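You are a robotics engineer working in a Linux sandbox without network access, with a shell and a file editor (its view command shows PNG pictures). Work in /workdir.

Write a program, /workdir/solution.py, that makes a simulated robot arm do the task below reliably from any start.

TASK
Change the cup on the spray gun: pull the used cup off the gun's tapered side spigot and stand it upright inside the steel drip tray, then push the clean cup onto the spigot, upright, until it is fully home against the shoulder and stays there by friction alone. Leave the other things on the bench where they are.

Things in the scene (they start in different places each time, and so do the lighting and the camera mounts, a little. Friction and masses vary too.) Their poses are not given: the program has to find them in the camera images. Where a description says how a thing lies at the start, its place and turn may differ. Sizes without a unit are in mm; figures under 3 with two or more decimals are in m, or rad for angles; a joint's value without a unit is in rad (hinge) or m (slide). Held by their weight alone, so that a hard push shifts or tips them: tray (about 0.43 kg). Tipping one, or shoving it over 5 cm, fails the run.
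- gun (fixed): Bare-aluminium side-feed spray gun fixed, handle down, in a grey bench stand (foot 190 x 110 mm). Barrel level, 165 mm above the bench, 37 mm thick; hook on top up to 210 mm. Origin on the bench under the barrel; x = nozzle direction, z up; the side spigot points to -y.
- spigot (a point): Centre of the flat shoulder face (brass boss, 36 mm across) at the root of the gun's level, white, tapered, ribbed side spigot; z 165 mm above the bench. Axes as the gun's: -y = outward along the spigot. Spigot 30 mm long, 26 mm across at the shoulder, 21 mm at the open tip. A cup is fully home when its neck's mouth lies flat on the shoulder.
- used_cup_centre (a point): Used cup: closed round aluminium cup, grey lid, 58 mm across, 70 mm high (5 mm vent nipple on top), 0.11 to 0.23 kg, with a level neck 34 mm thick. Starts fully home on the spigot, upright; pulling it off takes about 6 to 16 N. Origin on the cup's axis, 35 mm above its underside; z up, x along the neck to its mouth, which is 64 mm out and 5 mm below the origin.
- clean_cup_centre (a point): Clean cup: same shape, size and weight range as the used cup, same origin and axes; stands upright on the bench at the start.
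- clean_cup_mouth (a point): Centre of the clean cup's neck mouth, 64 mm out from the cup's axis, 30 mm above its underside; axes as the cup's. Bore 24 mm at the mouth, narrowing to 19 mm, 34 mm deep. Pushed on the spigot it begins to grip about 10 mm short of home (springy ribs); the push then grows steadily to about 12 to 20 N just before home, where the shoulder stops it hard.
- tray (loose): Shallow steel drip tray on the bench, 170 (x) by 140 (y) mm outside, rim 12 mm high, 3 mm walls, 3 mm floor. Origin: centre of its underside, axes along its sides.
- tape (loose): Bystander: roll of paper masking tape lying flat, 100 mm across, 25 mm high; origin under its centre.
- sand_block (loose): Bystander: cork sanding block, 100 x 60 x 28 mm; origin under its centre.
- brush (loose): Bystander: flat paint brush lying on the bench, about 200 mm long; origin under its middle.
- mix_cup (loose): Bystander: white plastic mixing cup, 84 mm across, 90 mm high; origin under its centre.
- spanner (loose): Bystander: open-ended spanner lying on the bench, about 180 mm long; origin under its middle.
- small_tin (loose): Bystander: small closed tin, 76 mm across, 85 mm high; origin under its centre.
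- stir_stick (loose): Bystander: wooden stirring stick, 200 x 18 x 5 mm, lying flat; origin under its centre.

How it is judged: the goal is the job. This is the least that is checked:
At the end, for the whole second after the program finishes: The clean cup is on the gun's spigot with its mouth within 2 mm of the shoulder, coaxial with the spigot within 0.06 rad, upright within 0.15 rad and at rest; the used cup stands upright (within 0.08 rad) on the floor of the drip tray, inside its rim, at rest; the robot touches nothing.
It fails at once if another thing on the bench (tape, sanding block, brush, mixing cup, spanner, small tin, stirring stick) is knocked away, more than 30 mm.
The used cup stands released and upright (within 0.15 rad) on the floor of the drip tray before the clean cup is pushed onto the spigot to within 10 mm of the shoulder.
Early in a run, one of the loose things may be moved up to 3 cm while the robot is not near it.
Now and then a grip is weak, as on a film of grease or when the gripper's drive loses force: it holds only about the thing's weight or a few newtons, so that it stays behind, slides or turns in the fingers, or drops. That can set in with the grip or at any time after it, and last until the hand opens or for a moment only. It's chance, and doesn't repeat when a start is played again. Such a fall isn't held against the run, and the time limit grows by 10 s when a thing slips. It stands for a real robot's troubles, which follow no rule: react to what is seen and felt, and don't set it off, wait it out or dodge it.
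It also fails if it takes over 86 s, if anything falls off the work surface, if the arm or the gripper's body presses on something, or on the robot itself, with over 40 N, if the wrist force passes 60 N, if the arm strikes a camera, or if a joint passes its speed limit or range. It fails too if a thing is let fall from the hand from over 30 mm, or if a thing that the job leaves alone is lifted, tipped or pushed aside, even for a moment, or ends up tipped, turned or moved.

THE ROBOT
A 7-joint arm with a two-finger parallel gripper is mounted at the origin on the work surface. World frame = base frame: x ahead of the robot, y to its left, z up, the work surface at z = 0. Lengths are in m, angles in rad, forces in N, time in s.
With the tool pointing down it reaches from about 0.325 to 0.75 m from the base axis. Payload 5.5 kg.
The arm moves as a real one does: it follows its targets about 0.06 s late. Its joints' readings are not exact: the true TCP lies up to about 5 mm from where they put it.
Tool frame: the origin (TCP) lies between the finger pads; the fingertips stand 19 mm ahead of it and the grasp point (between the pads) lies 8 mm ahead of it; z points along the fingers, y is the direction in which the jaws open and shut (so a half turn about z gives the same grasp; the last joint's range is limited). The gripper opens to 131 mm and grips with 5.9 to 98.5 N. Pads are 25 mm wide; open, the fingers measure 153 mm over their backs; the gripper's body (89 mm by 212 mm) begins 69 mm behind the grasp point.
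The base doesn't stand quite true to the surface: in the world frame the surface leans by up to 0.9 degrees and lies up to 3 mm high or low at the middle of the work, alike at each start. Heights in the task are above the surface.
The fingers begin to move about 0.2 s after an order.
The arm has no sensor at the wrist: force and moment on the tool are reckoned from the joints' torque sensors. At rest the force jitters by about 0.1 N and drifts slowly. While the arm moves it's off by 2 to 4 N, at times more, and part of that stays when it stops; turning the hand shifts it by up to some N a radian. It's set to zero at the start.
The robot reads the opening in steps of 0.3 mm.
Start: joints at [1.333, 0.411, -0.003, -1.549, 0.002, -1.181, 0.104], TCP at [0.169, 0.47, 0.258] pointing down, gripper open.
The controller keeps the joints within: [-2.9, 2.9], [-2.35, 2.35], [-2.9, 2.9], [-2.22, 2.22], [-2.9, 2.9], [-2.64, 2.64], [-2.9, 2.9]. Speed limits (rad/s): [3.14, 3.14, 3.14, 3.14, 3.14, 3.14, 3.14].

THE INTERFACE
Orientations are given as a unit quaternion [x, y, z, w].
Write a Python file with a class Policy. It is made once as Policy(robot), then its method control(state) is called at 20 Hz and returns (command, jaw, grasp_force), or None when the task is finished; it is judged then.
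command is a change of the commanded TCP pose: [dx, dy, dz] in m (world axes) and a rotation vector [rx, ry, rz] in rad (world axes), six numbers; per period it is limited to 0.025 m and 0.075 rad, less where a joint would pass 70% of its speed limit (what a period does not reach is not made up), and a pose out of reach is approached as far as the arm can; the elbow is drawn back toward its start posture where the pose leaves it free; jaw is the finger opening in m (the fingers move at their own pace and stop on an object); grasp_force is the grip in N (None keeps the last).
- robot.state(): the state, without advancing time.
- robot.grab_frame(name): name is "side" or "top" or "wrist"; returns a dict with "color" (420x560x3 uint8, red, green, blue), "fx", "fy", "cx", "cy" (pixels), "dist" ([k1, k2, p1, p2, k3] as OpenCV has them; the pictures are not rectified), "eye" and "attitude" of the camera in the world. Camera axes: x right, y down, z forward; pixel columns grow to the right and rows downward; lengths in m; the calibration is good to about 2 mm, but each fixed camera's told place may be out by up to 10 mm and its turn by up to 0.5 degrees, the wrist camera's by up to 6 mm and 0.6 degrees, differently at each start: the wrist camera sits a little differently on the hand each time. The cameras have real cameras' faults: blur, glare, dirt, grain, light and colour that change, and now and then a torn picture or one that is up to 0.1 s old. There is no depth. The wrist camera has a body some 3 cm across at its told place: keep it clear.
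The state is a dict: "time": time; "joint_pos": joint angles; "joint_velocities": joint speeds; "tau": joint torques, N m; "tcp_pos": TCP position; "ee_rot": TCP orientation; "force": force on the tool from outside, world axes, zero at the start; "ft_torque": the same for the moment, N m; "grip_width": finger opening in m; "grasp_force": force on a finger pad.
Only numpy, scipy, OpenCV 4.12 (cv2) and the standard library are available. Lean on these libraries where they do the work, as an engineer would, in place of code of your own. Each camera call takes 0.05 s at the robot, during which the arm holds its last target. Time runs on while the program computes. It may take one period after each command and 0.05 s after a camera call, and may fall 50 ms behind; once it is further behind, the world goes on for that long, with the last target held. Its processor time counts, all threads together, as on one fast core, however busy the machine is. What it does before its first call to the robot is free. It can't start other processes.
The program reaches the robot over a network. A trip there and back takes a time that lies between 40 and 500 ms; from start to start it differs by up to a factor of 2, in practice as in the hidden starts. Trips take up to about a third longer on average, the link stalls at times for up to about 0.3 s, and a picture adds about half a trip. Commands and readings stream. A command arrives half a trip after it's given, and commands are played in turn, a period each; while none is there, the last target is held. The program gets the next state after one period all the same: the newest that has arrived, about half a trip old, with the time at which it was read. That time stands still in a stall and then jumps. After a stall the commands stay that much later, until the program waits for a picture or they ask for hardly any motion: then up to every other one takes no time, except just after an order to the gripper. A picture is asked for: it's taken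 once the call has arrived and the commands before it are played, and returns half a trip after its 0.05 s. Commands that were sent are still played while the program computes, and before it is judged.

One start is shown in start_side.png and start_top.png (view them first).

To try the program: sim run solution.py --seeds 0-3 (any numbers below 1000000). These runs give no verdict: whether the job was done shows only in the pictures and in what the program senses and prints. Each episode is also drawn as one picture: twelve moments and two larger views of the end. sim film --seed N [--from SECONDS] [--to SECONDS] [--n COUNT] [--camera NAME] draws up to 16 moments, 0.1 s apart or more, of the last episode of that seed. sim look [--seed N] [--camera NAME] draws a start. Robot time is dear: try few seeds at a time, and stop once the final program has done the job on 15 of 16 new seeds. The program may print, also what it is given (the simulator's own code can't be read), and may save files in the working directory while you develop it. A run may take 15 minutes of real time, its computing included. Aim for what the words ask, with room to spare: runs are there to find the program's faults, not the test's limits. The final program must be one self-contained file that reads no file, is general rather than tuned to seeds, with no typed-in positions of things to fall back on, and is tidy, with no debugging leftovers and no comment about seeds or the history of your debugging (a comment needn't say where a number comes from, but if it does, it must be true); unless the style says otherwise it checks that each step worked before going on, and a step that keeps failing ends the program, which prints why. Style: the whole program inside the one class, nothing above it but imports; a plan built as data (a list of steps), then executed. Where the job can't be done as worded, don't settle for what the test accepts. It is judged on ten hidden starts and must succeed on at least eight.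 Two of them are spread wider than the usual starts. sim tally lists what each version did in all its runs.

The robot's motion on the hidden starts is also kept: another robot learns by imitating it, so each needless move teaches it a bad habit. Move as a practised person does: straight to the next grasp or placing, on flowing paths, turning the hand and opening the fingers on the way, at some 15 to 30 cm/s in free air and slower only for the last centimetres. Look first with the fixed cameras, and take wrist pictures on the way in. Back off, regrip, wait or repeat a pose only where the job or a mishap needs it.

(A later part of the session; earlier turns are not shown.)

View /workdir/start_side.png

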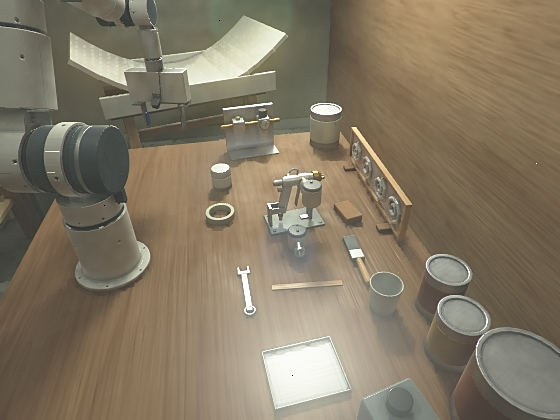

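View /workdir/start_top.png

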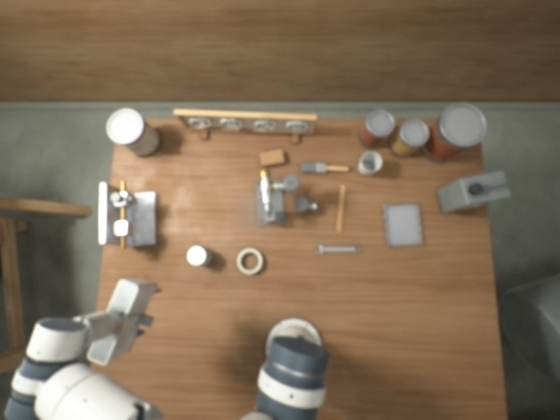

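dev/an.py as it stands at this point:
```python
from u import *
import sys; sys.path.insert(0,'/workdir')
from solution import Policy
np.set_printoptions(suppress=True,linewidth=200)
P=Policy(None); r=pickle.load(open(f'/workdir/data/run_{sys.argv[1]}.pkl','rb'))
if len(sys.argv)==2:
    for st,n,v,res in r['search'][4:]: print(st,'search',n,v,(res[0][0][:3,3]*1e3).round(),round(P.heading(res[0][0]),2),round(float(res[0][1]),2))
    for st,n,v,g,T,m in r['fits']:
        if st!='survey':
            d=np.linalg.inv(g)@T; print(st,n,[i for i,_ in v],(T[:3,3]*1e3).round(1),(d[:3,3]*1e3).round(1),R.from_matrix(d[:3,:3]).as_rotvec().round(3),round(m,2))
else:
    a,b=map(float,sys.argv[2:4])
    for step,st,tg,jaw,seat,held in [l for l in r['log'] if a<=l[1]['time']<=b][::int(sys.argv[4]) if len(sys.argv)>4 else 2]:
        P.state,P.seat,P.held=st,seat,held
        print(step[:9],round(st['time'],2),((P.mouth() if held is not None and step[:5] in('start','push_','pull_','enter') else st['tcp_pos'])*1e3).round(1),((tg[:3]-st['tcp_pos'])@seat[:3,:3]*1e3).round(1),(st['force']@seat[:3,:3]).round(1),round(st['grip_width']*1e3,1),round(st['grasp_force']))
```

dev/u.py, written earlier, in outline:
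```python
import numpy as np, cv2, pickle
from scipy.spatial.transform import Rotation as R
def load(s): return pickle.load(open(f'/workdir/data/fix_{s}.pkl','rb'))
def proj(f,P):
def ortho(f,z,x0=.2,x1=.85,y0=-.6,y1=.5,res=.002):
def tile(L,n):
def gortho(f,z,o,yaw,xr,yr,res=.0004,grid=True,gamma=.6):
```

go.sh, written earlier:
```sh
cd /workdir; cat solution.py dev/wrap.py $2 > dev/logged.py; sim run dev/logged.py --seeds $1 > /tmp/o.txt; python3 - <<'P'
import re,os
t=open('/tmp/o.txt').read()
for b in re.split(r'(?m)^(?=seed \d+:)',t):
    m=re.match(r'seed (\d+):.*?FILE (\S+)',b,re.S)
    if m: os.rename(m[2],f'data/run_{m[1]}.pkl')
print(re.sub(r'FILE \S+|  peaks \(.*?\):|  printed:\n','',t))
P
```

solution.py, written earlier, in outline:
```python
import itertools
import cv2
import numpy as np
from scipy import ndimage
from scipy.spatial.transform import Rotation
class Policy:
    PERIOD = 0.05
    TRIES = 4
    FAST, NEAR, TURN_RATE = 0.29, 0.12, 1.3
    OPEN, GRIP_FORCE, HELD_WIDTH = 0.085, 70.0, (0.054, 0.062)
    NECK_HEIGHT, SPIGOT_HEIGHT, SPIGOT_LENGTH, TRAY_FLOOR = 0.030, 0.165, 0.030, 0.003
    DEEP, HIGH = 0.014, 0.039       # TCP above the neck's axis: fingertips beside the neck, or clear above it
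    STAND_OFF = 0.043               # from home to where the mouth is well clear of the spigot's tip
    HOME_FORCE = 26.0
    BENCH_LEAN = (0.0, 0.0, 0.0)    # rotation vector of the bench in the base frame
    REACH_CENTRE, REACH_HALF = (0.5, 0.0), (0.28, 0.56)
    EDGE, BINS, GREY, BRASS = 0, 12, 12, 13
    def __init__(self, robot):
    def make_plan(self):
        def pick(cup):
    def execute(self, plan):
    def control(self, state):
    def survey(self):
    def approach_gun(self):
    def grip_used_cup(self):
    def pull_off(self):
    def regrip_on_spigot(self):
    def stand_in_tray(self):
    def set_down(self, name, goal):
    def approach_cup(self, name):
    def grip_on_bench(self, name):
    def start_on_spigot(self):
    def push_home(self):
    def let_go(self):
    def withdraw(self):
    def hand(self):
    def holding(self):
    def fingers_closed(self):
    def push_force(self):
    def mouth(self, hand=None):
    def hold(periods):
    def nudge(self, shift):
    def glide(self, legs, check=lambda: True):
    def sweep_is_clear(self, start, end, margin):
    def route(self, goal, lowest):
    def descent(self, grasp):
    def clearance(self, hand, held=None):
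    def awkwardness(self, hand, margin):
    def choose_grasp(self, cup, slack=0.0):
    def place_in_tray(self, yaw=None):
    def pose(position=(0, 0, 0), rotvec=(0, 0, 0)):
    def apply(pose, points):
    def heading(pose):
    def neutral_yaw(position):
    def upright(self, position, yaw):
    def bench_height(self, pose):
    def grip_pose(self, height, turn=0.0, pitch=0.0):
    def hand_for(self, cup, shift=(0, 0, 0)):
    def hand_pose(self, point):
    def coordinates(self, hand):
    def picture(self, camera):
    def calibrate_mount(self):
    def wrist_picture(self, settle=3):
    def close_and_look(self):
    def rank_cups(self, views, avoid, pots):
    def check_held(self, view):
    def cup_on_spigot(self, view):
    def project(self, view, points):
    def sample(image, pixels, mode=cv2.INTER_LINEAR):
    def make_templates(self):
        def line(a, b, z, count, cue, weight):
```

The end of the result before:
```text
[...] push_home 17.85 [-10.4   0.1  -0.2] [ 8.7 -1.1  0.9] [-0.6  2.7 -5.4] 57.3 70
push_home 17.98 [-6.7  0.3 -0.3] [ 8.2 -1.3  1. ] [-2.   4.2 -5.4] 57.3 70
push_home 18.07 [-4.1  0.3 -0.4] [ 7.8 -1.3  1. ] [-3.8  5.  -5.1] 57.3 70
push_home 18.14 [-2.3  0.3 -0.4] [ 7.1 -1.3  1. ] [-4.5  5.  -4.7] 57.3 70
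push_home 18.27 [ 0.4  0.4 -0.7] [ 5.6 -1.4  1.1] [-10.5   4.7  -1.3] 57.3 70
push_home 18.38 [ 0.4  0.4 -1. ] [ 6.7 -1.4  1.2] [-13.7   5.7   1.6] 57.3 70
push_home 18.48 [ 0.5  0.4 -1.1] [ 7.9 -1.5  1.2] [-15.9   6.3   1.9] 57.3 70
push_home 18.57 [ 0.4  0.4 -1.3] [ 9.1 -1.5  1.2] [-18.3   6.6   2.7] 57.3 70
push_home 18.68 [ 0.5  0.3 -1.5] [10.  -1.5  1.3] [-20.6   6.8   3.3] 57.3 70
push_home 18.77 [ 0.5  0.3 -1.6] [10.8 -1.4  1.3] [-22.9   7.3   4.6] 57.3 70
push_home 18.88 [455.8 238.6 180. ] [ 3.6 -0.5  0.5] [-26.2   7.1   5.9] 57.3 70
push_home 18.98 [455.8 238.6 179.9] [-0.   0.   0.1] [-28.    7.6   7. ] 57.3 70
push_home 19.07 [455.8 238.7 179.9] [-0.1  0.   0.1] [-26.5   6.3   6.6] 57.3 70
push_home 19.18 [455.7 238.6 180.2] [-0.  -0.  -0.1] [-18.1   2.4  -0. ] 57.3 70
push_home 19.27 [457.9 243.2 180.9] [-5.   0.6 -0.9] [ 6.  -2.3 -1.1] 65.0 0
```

```bash
cd /workdir; bash dev/go.sh 1,3,8,12,17
```

```text
seed 1: ran (34.59 s, 0.5 s of it while the program computed)
 {'wrist_N': 25.01, 'joint_speed': 0.29}
    push_home: cup is not home (try 1 of 4)
    push_home: cup is not home (try 2 of 4)
    push_home: cup is not home (try 3 of 4)
    push_home: cup is not home (try 4 of 4)
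    Stopped at push_home: cup is not home.
     survey@0.0 approach_gun@1.0 grip_used_cup@3.6 pull_off@4.9 stand_in_tray@5.8 approach_cup@9.3 grip_on_bench@11.3 start_on_spigot@12.8 push_home@17.0 let_go@20.0 regrip_on_spigot@20.1 push_home@21.4 let_go@24.4 regrip_on_spigot@24.6 push_home@25.8 let_go@28.8 regrip_on_spigot@28.9 push_home@30.2
seed 3: ran (23.27 s, 0.38 s of it while the program computed)
 {'wrist_N': 26.21, 'joint_speed': 0.39}
     survey@0.0 approach_gun@0.9 grip_used_cup@3.5 pull_off@4.9 stand_in_tray@5.9 approach_cup@10.0 grip_on_bench@12.8 start_on_spigot@14.2 push_home@18.2 withdraw@21.1
seed 8: ran (23.97 s, 0.44 s of it while the program computed)
 {'wrist_N': 41.18, 'joint_speed': 0.37}
     survey@0.0 approach_gun@0.8 grip_used_cup@3.5 pull_off@4.9 stand_in_tray@5.9 approach_cup@9.4 grip_on_bench@12.3 start_on_spigot@13.6 push_home@18.7 withdraw@21.8
seed 12: ran (20.88 s, 0.35 s of it while the program computed)
 {'wrist_N': 27.41, 'joint_speed': 0.33}
     survey@0.0 approach_gun@0.9 grip_used_cup@3.8 pull_off@5.1 stand_in_tray@6.1 approach_cup@9.8 grip_on_bench@12.2 start_on_spigot@13.7 push_home@16.1 withdraw@18.8
seed 17: ran (20.97 s, 0.33 s of it while the program computed)
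 {'wrist_N': 31.69, 'joint_speed': 0.36}
     survey@0.0 approach_gun@0.8 grip_used_cup@3.6 pull_off@4.9 stand_in_tray@5.9 approach_cup@9.3 grip_on_bench@11.4 start_on_spigot@13.2 push_home@16.7 withdraw@18.8
seed 1 drawn, picture: /workdir/pics/film_30_1.png
seed 3 drawn, picture: /workdir/pics/film_30_3.png
seed 8 drawn, picture: /workdir/pics/film_30_8.png
seed 12 drawn, picture: /workdir/pics/film_30_12.png
seed 17 drawn, picture: /workdir/pics/film_30_17.png
5 run
```

```bash
cd /workdir; python3 dev/an.py 1 | head -17; python3 dev/an.py 1 16.3 19.6 3; python3 dev/an.py 1 21.4 24 5; echo; python3 dev/an.py 8 8.4 9.3; echo;  python3 dev/an.py 8 18 21.4 4; echo; python3 dev/an.py 17 15.9 18.5 3; python3 dev/an.py 17
```

View /workdir/pics/film_30_17.png

```text
approach_gun search gun [3] [647. 260. 165.] 1.89 0.77
stand_in_tray search tray [5] [608. -97.   0.] 0.22 0.7
approach_cup search cup [6] [ 438. -315.   35.] 2.45 0.82
approach_gun gun [3] [645.6 259.1 170.5] [-0.4  1.6  5.5] [ 0.    0.   -0.02] 0.64
grip_used_cup gun [3, 4] [645.7 258.9 170.3] [-0.2 -0.1 -0.2] [ 0.     0.    -0.003] 0.59
stand_in_tray cup [5] [609.7 -90.5 115.6] [-0.1 -1.   0. ] [-0.     0.     0.017] 0.54
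approach_cup cup [6] [ 437.6 -315.3   33.8] [ 0.1  1.2 -1.5] [ 0.  0. -0.] 0.62
grip_on_bench cup [6, 7] [ 438.  -316.5   32.1] [-1.   0.6 -1.7] [ 0.     0.    -0.006] 0.53
start_on_spigot cup [8] [658.5 220.3 171.2] [ 0.  -0.1 -0. ] [-0.     0.     0.012] 0.67
start_on_spigot bare gun [8] [646.5 259.4 170.3] [ 0.2 -0.9  0. ] [0. 0. 0.] 0.53
push_home gun body [9] [646.3 259.2 170.3] [-0.1  0.2  0. ] [0. 0. 0.] 0.56
push_home cup [9] [646.2 259.9 170.3] [ 0.6 -0.1  0. ] [0.    0.    0.002] 0.5
push_home cup [9] [646.2 259.7 170.3] [ 5.5 -0.   0. ] [0.    0.    0.002] 0.5
push_home cup [9] [649.4 249.1 170.3] [-0.6  0.1  0. ] [0. 0. 0.] 0.27
push_home cup [9] [651.2 243.3 170.3] [-1.6  0.1  0. ] [0. 0. 0.] 0.2
push_home cup [9] [652.7 239.7 170.3] [-0.5 -0.3  0. ] [ 0.  0. -0.] 0.22
regrip_on_spigot gun body [10] [646.1 259.2 170.3] [-0.1  0.4  0. ] [ 0.  0. -0.] 0.55
start_on_ 16.32 [-42.3   1.1   0.1] [ 8.5 -1.6  0.1] [ 0.8  0.3 -1.8] 57.3 70
start_on_ 16.47 [-39.3   0.7  -1. ] [ 9.4 -1.6  1.5] [ 0.1  0.6 -1.8] 57.3 70
start_on_ 16.61 [-35.1   1.1  -2. ] [ 9.1 -2.6  3.6] [ 0.8  0.3 -1.4] 57.3 70
start_on_ 16.76 [-29.8   1.4  -1.9] [ 7.8 -3.2  4.3] [ 0.8  0.7 -1.3] 57.3 70
start_on_ 16.91 [-25.6  -0.3   0.2] [ 7.4 -1.5  2.2] [ 0.7  0.4 -1.7] 57.3 70
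push_home 17.06 [-22.4  -0.7   0.5] [ 8.7 -1.2  1.9] [ 0.2  1.4 -1.5] 57.3 70
push_home 17.21 [-18.3  -0.6   0.3] [ 9.4 -1.2  2.1] [ 1.3  2.3 -1.6] 57.3 70
push_home 17.34 [-14.2  -0.5   0.1] [10.1 -1.3  2.2] [-0.1  3.4 -2.4] 57.3 70
push_home 17.51 [-8.9 -0.2 -0.1] [ 9.6 -1.6  2.5] [-1.4  4.7 -1.6] 57.3 70
push_home 17.67 [-4.6  0.1 -0.2] [ 8.7 -1.9  2.5] [-2.3  5.2 -1.1] 57.3 70
push_home 17.82 [-1.2  0.2 -0.3] [ 5.7 -2.   2.5] [-3.8  4.6 -0.8] 57.3 70
push_home 17.97 [-0.4  0.2 -0.4] [ 5.9 -2.   2.5] [-5.8  5.1 -0.1] 57.3 70
push_home 18.12 [-0.3  0.2 -0.4] [ 6.4 -2.   2.4] [-8.5  6.   0.1] 57.3 70
push_home 18.27 [-0.3  0.2 -0.5] [ 7.  -2.   2.4] [-10.5   7.    0.9] 57.3 70
push_home 18.41 [-0.4  0.1 -0.5] [ 7.6 -2.   2.3] [-12.1   7.8   1.5] 57.3 70
push_home 18.55 [-0.4  0.1 -0.6] [ 8.  -2.   2.3] [-13.5   8.2   2.7] 57.3 70
push_home 18.72 [-0.4  0.1 -0.8] [ 8.6 -1.9  2.4] [-15.2   8.4   4.6] 57.3 70
push_home 18.87 [-0.4  0.  -0.9] [ 9.  -1.9  2.5] [-16.7   8.2   6.1] 57.3 70
push_home 19.02 [-0.3  0.1 -0.8] [ 9.6 -1.9  2.4] [-18.4   7.8   4.1] 57.3 70
push_home 19.15 [-0.3  0.1 -0.9] [10.  -1.9  2.3] [-19.6   7.8   4. ] 57.3 70
push_home 19.32 [647.1 261.5 184.9] [ 3.4 -0.6  0.7] [-21.    7.9   4.1] 57.3 70
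push_home 19.46 [647.1 261.5 184.9] [-0.   0.  -0.1] [-20.8   7.1   3.6] 57.3 70
regrip_on 21.4 [646.5 260.  183.8] [0.  0.3 0.5] [-1.9 -2.6 -0.2] 57.3 70
push_home 21.65 [ 0.5  0.3 -0. ] [2.8 0.3 0.5] [ 0.8 -2.8  0.9] 57.3 70
push_home 21.89 [ 0.5  0.2 -0.1] [2.9 0.1 0.6] [ 0.8 -2.1  1.1] 57.3 70
push_home 22.15 [ 0.5  0.2 -0.1] [3.4 0.2 0.4] [-1.8 -2.   0.6] 57.3 70
push_home 22.4 [0.7 0.2 0. ] [4.6 0.2 0.2] [-6.  -2.7 -0.9] 57.3 70
push_home 22.65 [0.9 0.2 0. ] [5.1 0.2 0.1] [-8.  -2.6 -0.6] 57.3 70
push_home 22.9 [0.9 0.2 0. ] [5.4 0.1 0.1] [-9.2 -2.8 -0.3] 57.3 70
push_home 23.15 [0.9 0.1 0.1] [5.5 0.2 0. ] [-9.7 -1.9  0.1] 57.3 70
push_home 23.4 [0.9 0.1 0. ] [5.7 0.2 0. ] [-10.2  -2.6   0.5] 57.3 70
push_home 23.62 [ 0.9  0.1 -0. ] [5.8 0.2 0.1] [-10.5  -2.7   1.3] 57.3 70
push_home 23.9 [646.2 260.4 184.3] [-0.1 -0.  -0.1] [-10.5  -3.3  -0.6] 57.3 70

stand_in_ 8.41 [ 472.5 -118.5   90.8] [  4.1   0.8 -26.3] [ 4.4 -1.5 -2. ] 57.0 70
stand_in_ 8.51 [ 471.1 -117.2   78.9] [  2.8  -0.4 -21.2] [5.9 1.5 0.5] 57.0 70
stand_in_ 8.61 [ 471.7 -116.    66. ] [  1.9   0.5 -12.3] [ 4.2  0.6 -2.3] 57.0 70
stand_in_ 8.72 [ 470.8 -114.4   57.3] [ 0.1 -0.1 -5.4] [ 4.7 -0.6 -1.7] 57.0 70
stand_in_ 8.82 [ 471.5 -114.1   53.7] [-0.1  0.6 -2.1] [ 5.4 -0.7 -1. ] 57.0 70
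stand_in_ 8.91 [ 471.3 -114.1   52. ] [-0.1  0.4 -0.3] [ 6.1 -0.6 -1.3] 57.0 70
stand_in_ 9.02 [ 471.4 -114.3   51.6] [0.1 0.2 0.1] [ 7.9 -0.8 12.5] 57.0 70
stand_in_ 9.12 [ 471.4 -114.4   51.5] [0.1 0.1 0.2] [10.4  0.  28.7] 57.0 70
stand_in_ 9.21 [ 471.5 -114.5   51.4] [0.2 0.1 0.2] [13.   2.  41.7] 57.0 70

start_on_ 18.02 [-40.    0.4   0.7] [ 3.7 -0.7 -0.6] [ 1.2 -2.5 -2.4] 57.0 70
start_on_ 18.23 [-34.2   0.2  -0.6] [ 3.1 -0.7  0.8] [ 0.5 -3.2 -3. ] 57.0 70
start_on_ 18.42 [-29.8  -0.8   0. ] [4.  0.3 0.5] [ 0.4 -3.8 -3.5] 57.0 70
start_on_ 18.62 [-24.3  -0.9   0.2] [3.7 0.5 0.3] [ 0.  -3.6 -2.7] 57.0 70
push_home 18.82 [-19.5  -0.5   0.1] [5.2 0.  0.4] [-0.1 -2.4 -2.8] 57.0 70
push_home 19.02 [-13.1  -0.1   0.1] [ 5.2 -0.2  0.3] [-0.6 -1.1 -1.8] 57.0 70
push_home 19.22 [-7.2  0.2  0.1] [ 5.8 -0.5  0.3] [-2.4  0.9 -0.9] 57.0 70
push_home 19.43 [-2.2  0.1 -0.1] [ 6.1 -0.5  0.3] [-6.   1.5  0.2] 57.0 70
push_home 19.62 [-0.1  0.1 -0.3] [ 6.3 -0.6  0.3] [-11.6   1.1   0.1] 57.0 70
push_home 19.82 [-0.1  0.1 -0.4] [ 8.6 -0.7  0.2] [-15.2   1.6  -0.2] 57.0 70
push_home 20.02 [-0.   0.1 -0.5] [ 9.8 -0.8  0.1] [-19.2   2.   -0.2] 57.0 70
push_home 20.23 [ 0.   0.1 -0.6] [10.5 -0.8  0.1] [-21.2   2.2  -0.1] 57.0 70
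push_home 20.43 [-0.   0.1 -0.6] [10.9 -0.8  0. ] [-22.5   2.4   0.1] 57.0 70
push_home 20.52 [ 0.   0.1 -0.6] [11.  -0.9  0. ] [-22.8   2.4  -0. ] 57.0 70
push_home 20.82 [ 0.   0.  -0.6] [11.  -0.8  0.1] [-23.    2.4   0.2] 57.0 70
push_home 21.02 [611.6 223.9 185. ] [ 0. -0.  0.] [-23.1   2.6   0.1] 57.0 70
push_home 21.23 [611.6 223.9 185. ] [ 0. -0.  0.] [-21.9   2.2  -0.3] 57.0 70

start_on_ 15.93 [-43.    0.8   0.4] [ 5.7 -0.4 -0.5] [ 0.3 -1.1 -0.5] 57.0 70
start_on_ 16.07 [-39.9   0.3  -0.4] [ 6.5 -0.2  0.4] [ 0.4 -0.8 -0.2] 57.0 70
start_on_ 16.23 [-37.4  -0.3  -0.3] [8.  0.5 0.6] [-0.2 -0.8 -0.2] 57.0 70
start_on_ 16.38 [-32.6  -0.3  -0. ] [7.1 0.7 0.4] [ 0.9 -2.   0.6] 57.0 70
start_on_ 16.52 [-28.2   0.1   0.2] [6.5 0.4 0.2] [-0.  -1.9  0.5] 57.0 70
push_home 16.68 [-23.8   0.3   0.2] [6.3 0.3 0.2] [ 0.3 -2.3  0.8] 57.0 70
push_home 16.82 [-20.1   0.4   0.1] [7.5 0.2 0.3] [ 0.3 -1.7  0.2] 57.0 70
push_home 16.98 [-15.6   0.7  -0.1] [ 7.7 -0.   0.5] [ 0.3 -2.5 -0.4] 57.0 70
push_home 17.12 [-10.9   0.7  -0.3] [ 7.8 -0.1  0.6] [-0.8 -1.9 -3.2] 57.0 70
push_home 17.27 [-6.9  0.7 -0.3] [ 8.6 -0.1  0.6] [-3.2 -2.1 -4.5] 57.0 70
push_home 17.43 [-2.6  0.7 -0.3] [ 7.  -0.1  0.5] [-6.1 -1.4 -6.1] 57.0 70
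push_home 17.58 [-0.7  0.7 -0.4] [ 6.8 -0.2  0.5] [-12.7  -1.1  -4.4] 57.0 70
push_home 17.71 [-0.6  0.8 -0.5] [ 8.5 -0.3  0.4] [-15.6  -1.1  -4.3] 57.0 70
push_home 17.88 [-0.6  0.8 -0.5] [10.2 -0.3  0.3] [-20.5  -0.8  -2.9] 57.0 70
push_home 18.03 [-0.6  0.7 -0.5] [11.4 -0.3  0.2] [-24.5  -0.6  -2.2] 57.0 70
push_home 18.18 [536.2  42.3 208.5] [ 3.9 -0.1  0. ] [-28.4  -1.   -1.6] 57.0 70
push_home 18.32 [536.2  42.3 208.6] [-0.1 -0.  -0.1] [-27.2  -1.8  -1.8] 57.0 70
push_home 18.48 [536.1  42.3 208.3] [-0.  -0.1  0.1] [-0.4 -0.2 -0.4] 58.8 1
approach_gun search gun [3] [538.  44. 165.] 1.46 0.73
stand_in_tray search tray [5] [ 512. -280.    0.] -0.04 0.73
approach_cup search cup [6] [543.  18.  34.] 3.12 0.83
approach_gun gun [3] [535.4  42.6 168.6] [-2.1  2.4  3.6] [ 0.     0.    -0.001] 0.57
grip_used_cup gun [3, 4] [535.6  42.4 168.7] [-0.2 -0.3  0.1] [ 0.  0. -0.] 0.52
stand_in_tray cup [5] [ 493.4 -292.3  113. ] [-0.1 -0.6  0. ] [ 0.    -0.     0.009] 0.51
approach_cup cup [6] [543.2  20.9  33.2] [-0.1 -2.4 -0.5] [0.    0.    0.077] 0.83
grip_on_bench cup [6, 7] [543.2  20.7  33.2] [ 0.   0.2 -0.1] [0.    0.    0.004] 0.73
start_on_spigot cup [8] [531.3   0.6 169.1] [0.1 0.3 0. ] [ 0. -0. -0.] 0.59
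start_on_spigot bare gun [8] [537.1  42.4 168.7] [ 0.1 -1.5  0. ] [ 0.     0.    -0.001] 0.52
push_home gun body [9] [536.5  41.9 168.7] [-0.5  0.6  0. ] [0. 0. 0.] 0.54
push_home cup [9] [536.1  41.4 168.7] [-0.5  0.3  0. ] [0. 0. 0.] 0.52
push_home cup [9] [536.1  41.4 168.7] [4.5 0.3 0. ] [0.    0.    0.001] 0.52
push_home cup [9] [535.3  31.2 168.7] [-0.8 -0.   0. ] [0.    0.    0.002] 0.25
push_home cup [9] [535.2  30.5 168.7] [ 3.5 -0.   0. ] [0.    0.    0.002] 0.25
push_home cup [9] [533.9  18.4 168.7] [-3.6 -0.   0. ] [ 0.  0. -0.] 0.15
```

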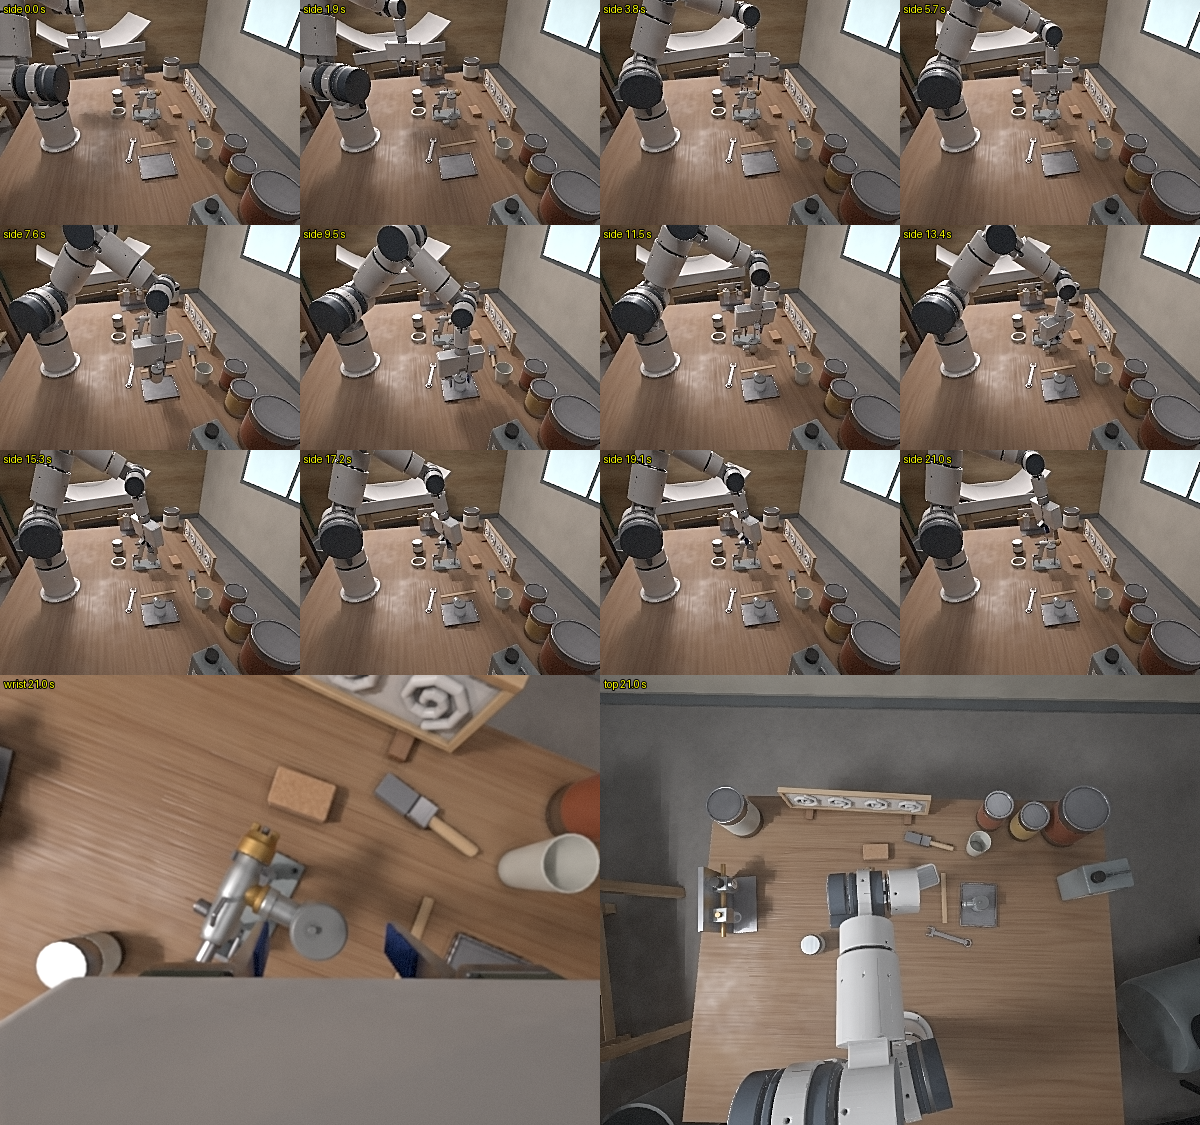

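```bash
cd /workdir; python3 dev/an.py 8 7.3 9.7 1; cat > dev/an2.py <<'E'
from u import *
import sys,glob; sys.path.insert(0,'/workdir')
from solution import Policy
np.set_printoptions(suppress=True,linewidth=200)
P=Policy(None)
for s in sys.argv[1:]:
    r=pickle.load(open(f'/workdir/data/run_{s}.pkl','rb')); o=[]
    for f in r['frames'][3:9]:
        H=P.pose(f['eye'],R.from_quat(f['attitude']).as_rotvec())@np.linalg.inv(r['told'])
        l=[l for l in r['log'] if l[1]['time']<f['state']['time']-.01][-2]
        o.append(f"{((H[:3,3]-l[2][:3])*1e3).round(1)}/{np.linalg.norm(H[:3,3]-f['state']['tcp_pos'])*1e3:.1f}")
    print(s,*o)
E
python3 dev/an2.py 1 3 8 12 17 19
```

```text
stand_in_ 7.32 [497.2 -72.8 140.2] [-33.2  27.6 -10.2] [ 3.8 -0.2 -3.8] 57.0 70
stand_in_ 7.37 [492.2 -84.1 139.2] [-28.4  24.6 -10.2] [ 1.9  1.5 -2.7] 57.0 70
stand_in_ 7.41 [488.1 -93.3 138.3] [-23.4  21.4 -10.1] [ 1.6  2.  -0.3] 57.0 70
stand_in_ 7.47 [ 482.7 -104.9  136.5] [-14.7  15.2  -8.6] [ 4.4 -0.1 -1. ] 57.0 70
stand_in_ 7.51 [ 479.3 -111.6  135.2] [-9.4 11.1 -7.5] [ 3.4 -0.3 -0.5] 57.0 70
stand_in_ 7.56 [ 476.4 -117.4  134.1] [-4.4  7.3 -6.4] [ 4.   0.7 -0.5] 57.0 70
stand_in_ 7.62 [ 474.6 -121.1  133.2] [-1.   4.9 -5.5] [ 5.1 -0.4 -0.1] 57.0 70
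stand_in_ 7.66 [ 473.8 -122.5  132.6] [ 0.2  3.8 -4.9] [ 6.4 -1.  -0.4] 57.0 70
stand_in_ 7.72 [ 472.6 -123.7  132.1] [ 1.1  2.5 -4.4] [6.1 0.2 0.1] 57.0 70
stand_in_ 7.77 [ 472.2 -123.6  131.2] [ 1.3  0.6 -2.6] [ 6.  -0.1  0. ] 57.0 70
stand_in_ 7.96 [ 471.4 -121.9  128.1] [-0.4  0.1 -0.9] [ 5.5 -0.3 -0.4] 57.0 70
stand_in_ 8.02 [ 471.7 -122.1  128.4] [ 0.3  0.3 -4.6] [ 5.3 -0.7  0.6] 57.0 70
stand_in_ 8.06 [ 471.7 -122.4  128.1] [ 1.3  0.1 -9.9] [ 4.9 -0.6  0.5] 57.0 70
stand_in_ 8.12 [ 471.3 -122.9  126.9] [  2.7  -0.4 -16.2] [4.4 0.7 0.8] 57.0 70
stand_in_ 8.16 [ 471.7 -122.7  125.5] [  3.6  -0.2 -23.4] [3.9 0.3 0.4] 57.0 70
stand_in_ 8.21 [ 472.8 -122.1  122.9] [  4.4   0.9 -29.7] [4.  0.4 1.2] 57.0 70
stand_in_ 8.26 [ 473.9 -121.5  117.8] [  5.1   2.  -33.3] [ 4.3 -0.7  0.1] 57.0 70
stand_in_ 8.31 [ 473.7 -120.5  109.6] [  5.1   1.8 -33.1] [4.3 0.2 0.1] 57.0 70
stand_in_ 8.33 [ 473.3 -120.   104.9] [  5.2   1.4 -35.3] [ 4.2 -0.5 -0.6] 57.0 70
stand_in_ 8.41 [ 472.5 -118.5   90.8] [  4.1   0.8 -26.3] [ 4.4 -1.5 -2. ] 57.0 70
stand_in_ 8.47 [ 470.3 -117.    82.2] [  2.4  -1.1 -21.6] [ 7.1  1.  -3.8] 57.0 70
stand_in_ 8.51 [ 471.1 -117.2   78.9] [  2.8  -0.4 -21.2] [5.9 1.5 0.5] 57.0 70
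stand_in_ 8.57 [ 473.1 -117.2   71.8] [  3.2   1.6 -16.3] [ 3.3 -0.7 -1.1] 57.0 70
stand_in_ 8.61 [ 471.7 -116.    66. ] [  1.9   0.5 -12.3] [ 4.2  0.6 -2.3] 57.0 70
stand_in_ 8.66 [ 470.9 -114.9   61.2] [ 0.6 -0.1 -8.6] [ 4.7  0.1 -1.5] 57.0 70
stand_in_ 8.72 [ 470.8 -114.4   57.3] [ 0.1 -0.1 -5.4] [ 4.7 -0.6 -1.7] 57.0 70
stand_in_ 8.77 [ 471.2 -114.3   55.3] [ 0.1  0.3 -3.6] [ 5.1 -0.3 -1. ] 57.0 70
stand_in_ 8.82 [ 471.5 -114.1   53.7] [-0.1  0.6 -2.1] [ 5.4 -0.7 -1. ] 57.0 70
stand_in_ 8.86 [ 471.4 -113.9   52.7] [-0.3  0.6 -1. ] [ 6.  -0.5 -1. ] 57.0 70
stand_in_ 8.91 [ 471.3 -114.1   52. ] [-0.1  0.4 -0.3] [ 6.1 -0.6 -1.3] 57.0 70
stand_in_ 8.97 [ 471.3 -114.3   51.6] [0.1 0.3 0. ] [ 7.4 -1.   4.8] 57.0 70
stand_in_ 9.02 [ 471.4 -114.3   51.6] [0.1 0.2 0.1] [ 7.9 -0.8 12.5] 57.0 70
stand_in_ 9.06 [ 471.4 -114.4   51.5] [0.1 0.1 0.1] [ 9.3 -0.5 19.7] 57.0 70
stand_in_ 9.12 [ 471.4 -114.4   51.5] [0.1 0.1 0.2] [10.4  0.  28.7] 57.0 70
stand_in_ 9.17 [ 471.5 -114.4   51.4] [0.1 0.1 0.2] [11.9  0.9 36.3] 57.0 70
stand_in_ 9.21 [ 471.5 -114.5   51.4] [0.2 0.1 0.2] [13.   2.  41.7] 57.0 70
stand_in_ 9.27 [ 471.5 -114.5   51.4] [0.2 0.1 0.2] [13.3  2.5 42.3] 57.0 70
stand_in_ 9.32 [ 471.1 -114.6   49.7] [ 0.2 -0.3  2. ] [ 6.  -1.1  0.9] 62.4 0
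stand_in_ 9.36 [ 469.6 -114.4   48.5] [-0.2 -1.7  3.1] [ 6.  -0.1 -0.5] 70.1 0
approach_ 9.4 [ 469.7 -114.4   48.9] [-0.2 -1.6  2.9] [ 5.6 -1.1  1.3] 78.1 0
approach_ 9.46 [ 470.1 -114.5   48.9] [-0.  -1.3  4. ] [ 6.3 -0.6  0.3] 82.9 0
approach_ 9.52 [ 470.1 -114.6   49.3] [ 0.  -1.3  6. ] [6.5 0.1 0.2] 84.3 0
approach_ 9.55 [ 470.4 -114.7   49.7] [ 0.2 -0.9  9.9] [ 6.8 -0.3 -0.2] 84.6 0
approach_ 9.61 [ 470.7 -114.6   50.3] [ 0.2 -0.7 15.9] [ 6.8 -0.2 -0.7] 84.9 0
approach_ 9.67 [ 471.2 -114.7   51.4] [ 0.4 -0.2 23.4] [ 6.8  0.1 -1. ] 84.9 0
1 [1.  2.  1.8]/0.8 [1.1 2.7 1.5]/0.1 [0.8 1.  2.3]/1.3 [1.2 0.8 0.1]/0.9 [-1.4  0.2 -1.4]/0.7 [-0.   2.4  1. ]/1.4
3 [0.9 3.5 2.7]/0.9 [ 1.6  0.3 -0.3]/0.3 [ 2.4  2.6 -2. ]/1.6 [ 0.5 -1.2  3.1]/0.9 [ 0.  -0.4  1. ]/1.1 [-0.8 -1.3  0.1]/0.5
8 [0.3 3.8 2. ]/0.8 [ 2.4 -0.1  0.9]/0.4 [2.  0.7 1.7]/1.4 [ 0.4  1.7 -1.8]/1.3 [-1.1 -1.4 -1.8]/1.5 [ 0.1 -3.2  1.9]/1.2
12 [0.7 5.1 1.8]/1.1 [1.7 0.2 1.6]/1.8 [ 0.7 -0.9  1.9]/0.5 [1.5 1.3 2.1]/1.8 [ 0.4 -1.2 -1.3]/0.3 [-2.1  0.6 -4.3]/0.5
17 [0.8 3.8 2.9]/0.6 [ 1.4  0.3 -0.8]/0.7 [ 0.8 -0.3  1.3]/0.6 [-0.2  0.6 -0.9]/0.3 [ 1.6 -0.   0.8]/0.7 [0.8 0.8 0.4]/0.6
19 [0.3 4.8 2.2]/0.7 [ 2.1 -0.5  0.2]/0.5 [-0.3 -0.4 -1. ]/0.9 [ 1.4 -1.5  3. ]/1.0 [ 1.   0.4 -1.2]/0.4 [ 1.2 -0.9 -0. ]/0.9
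```

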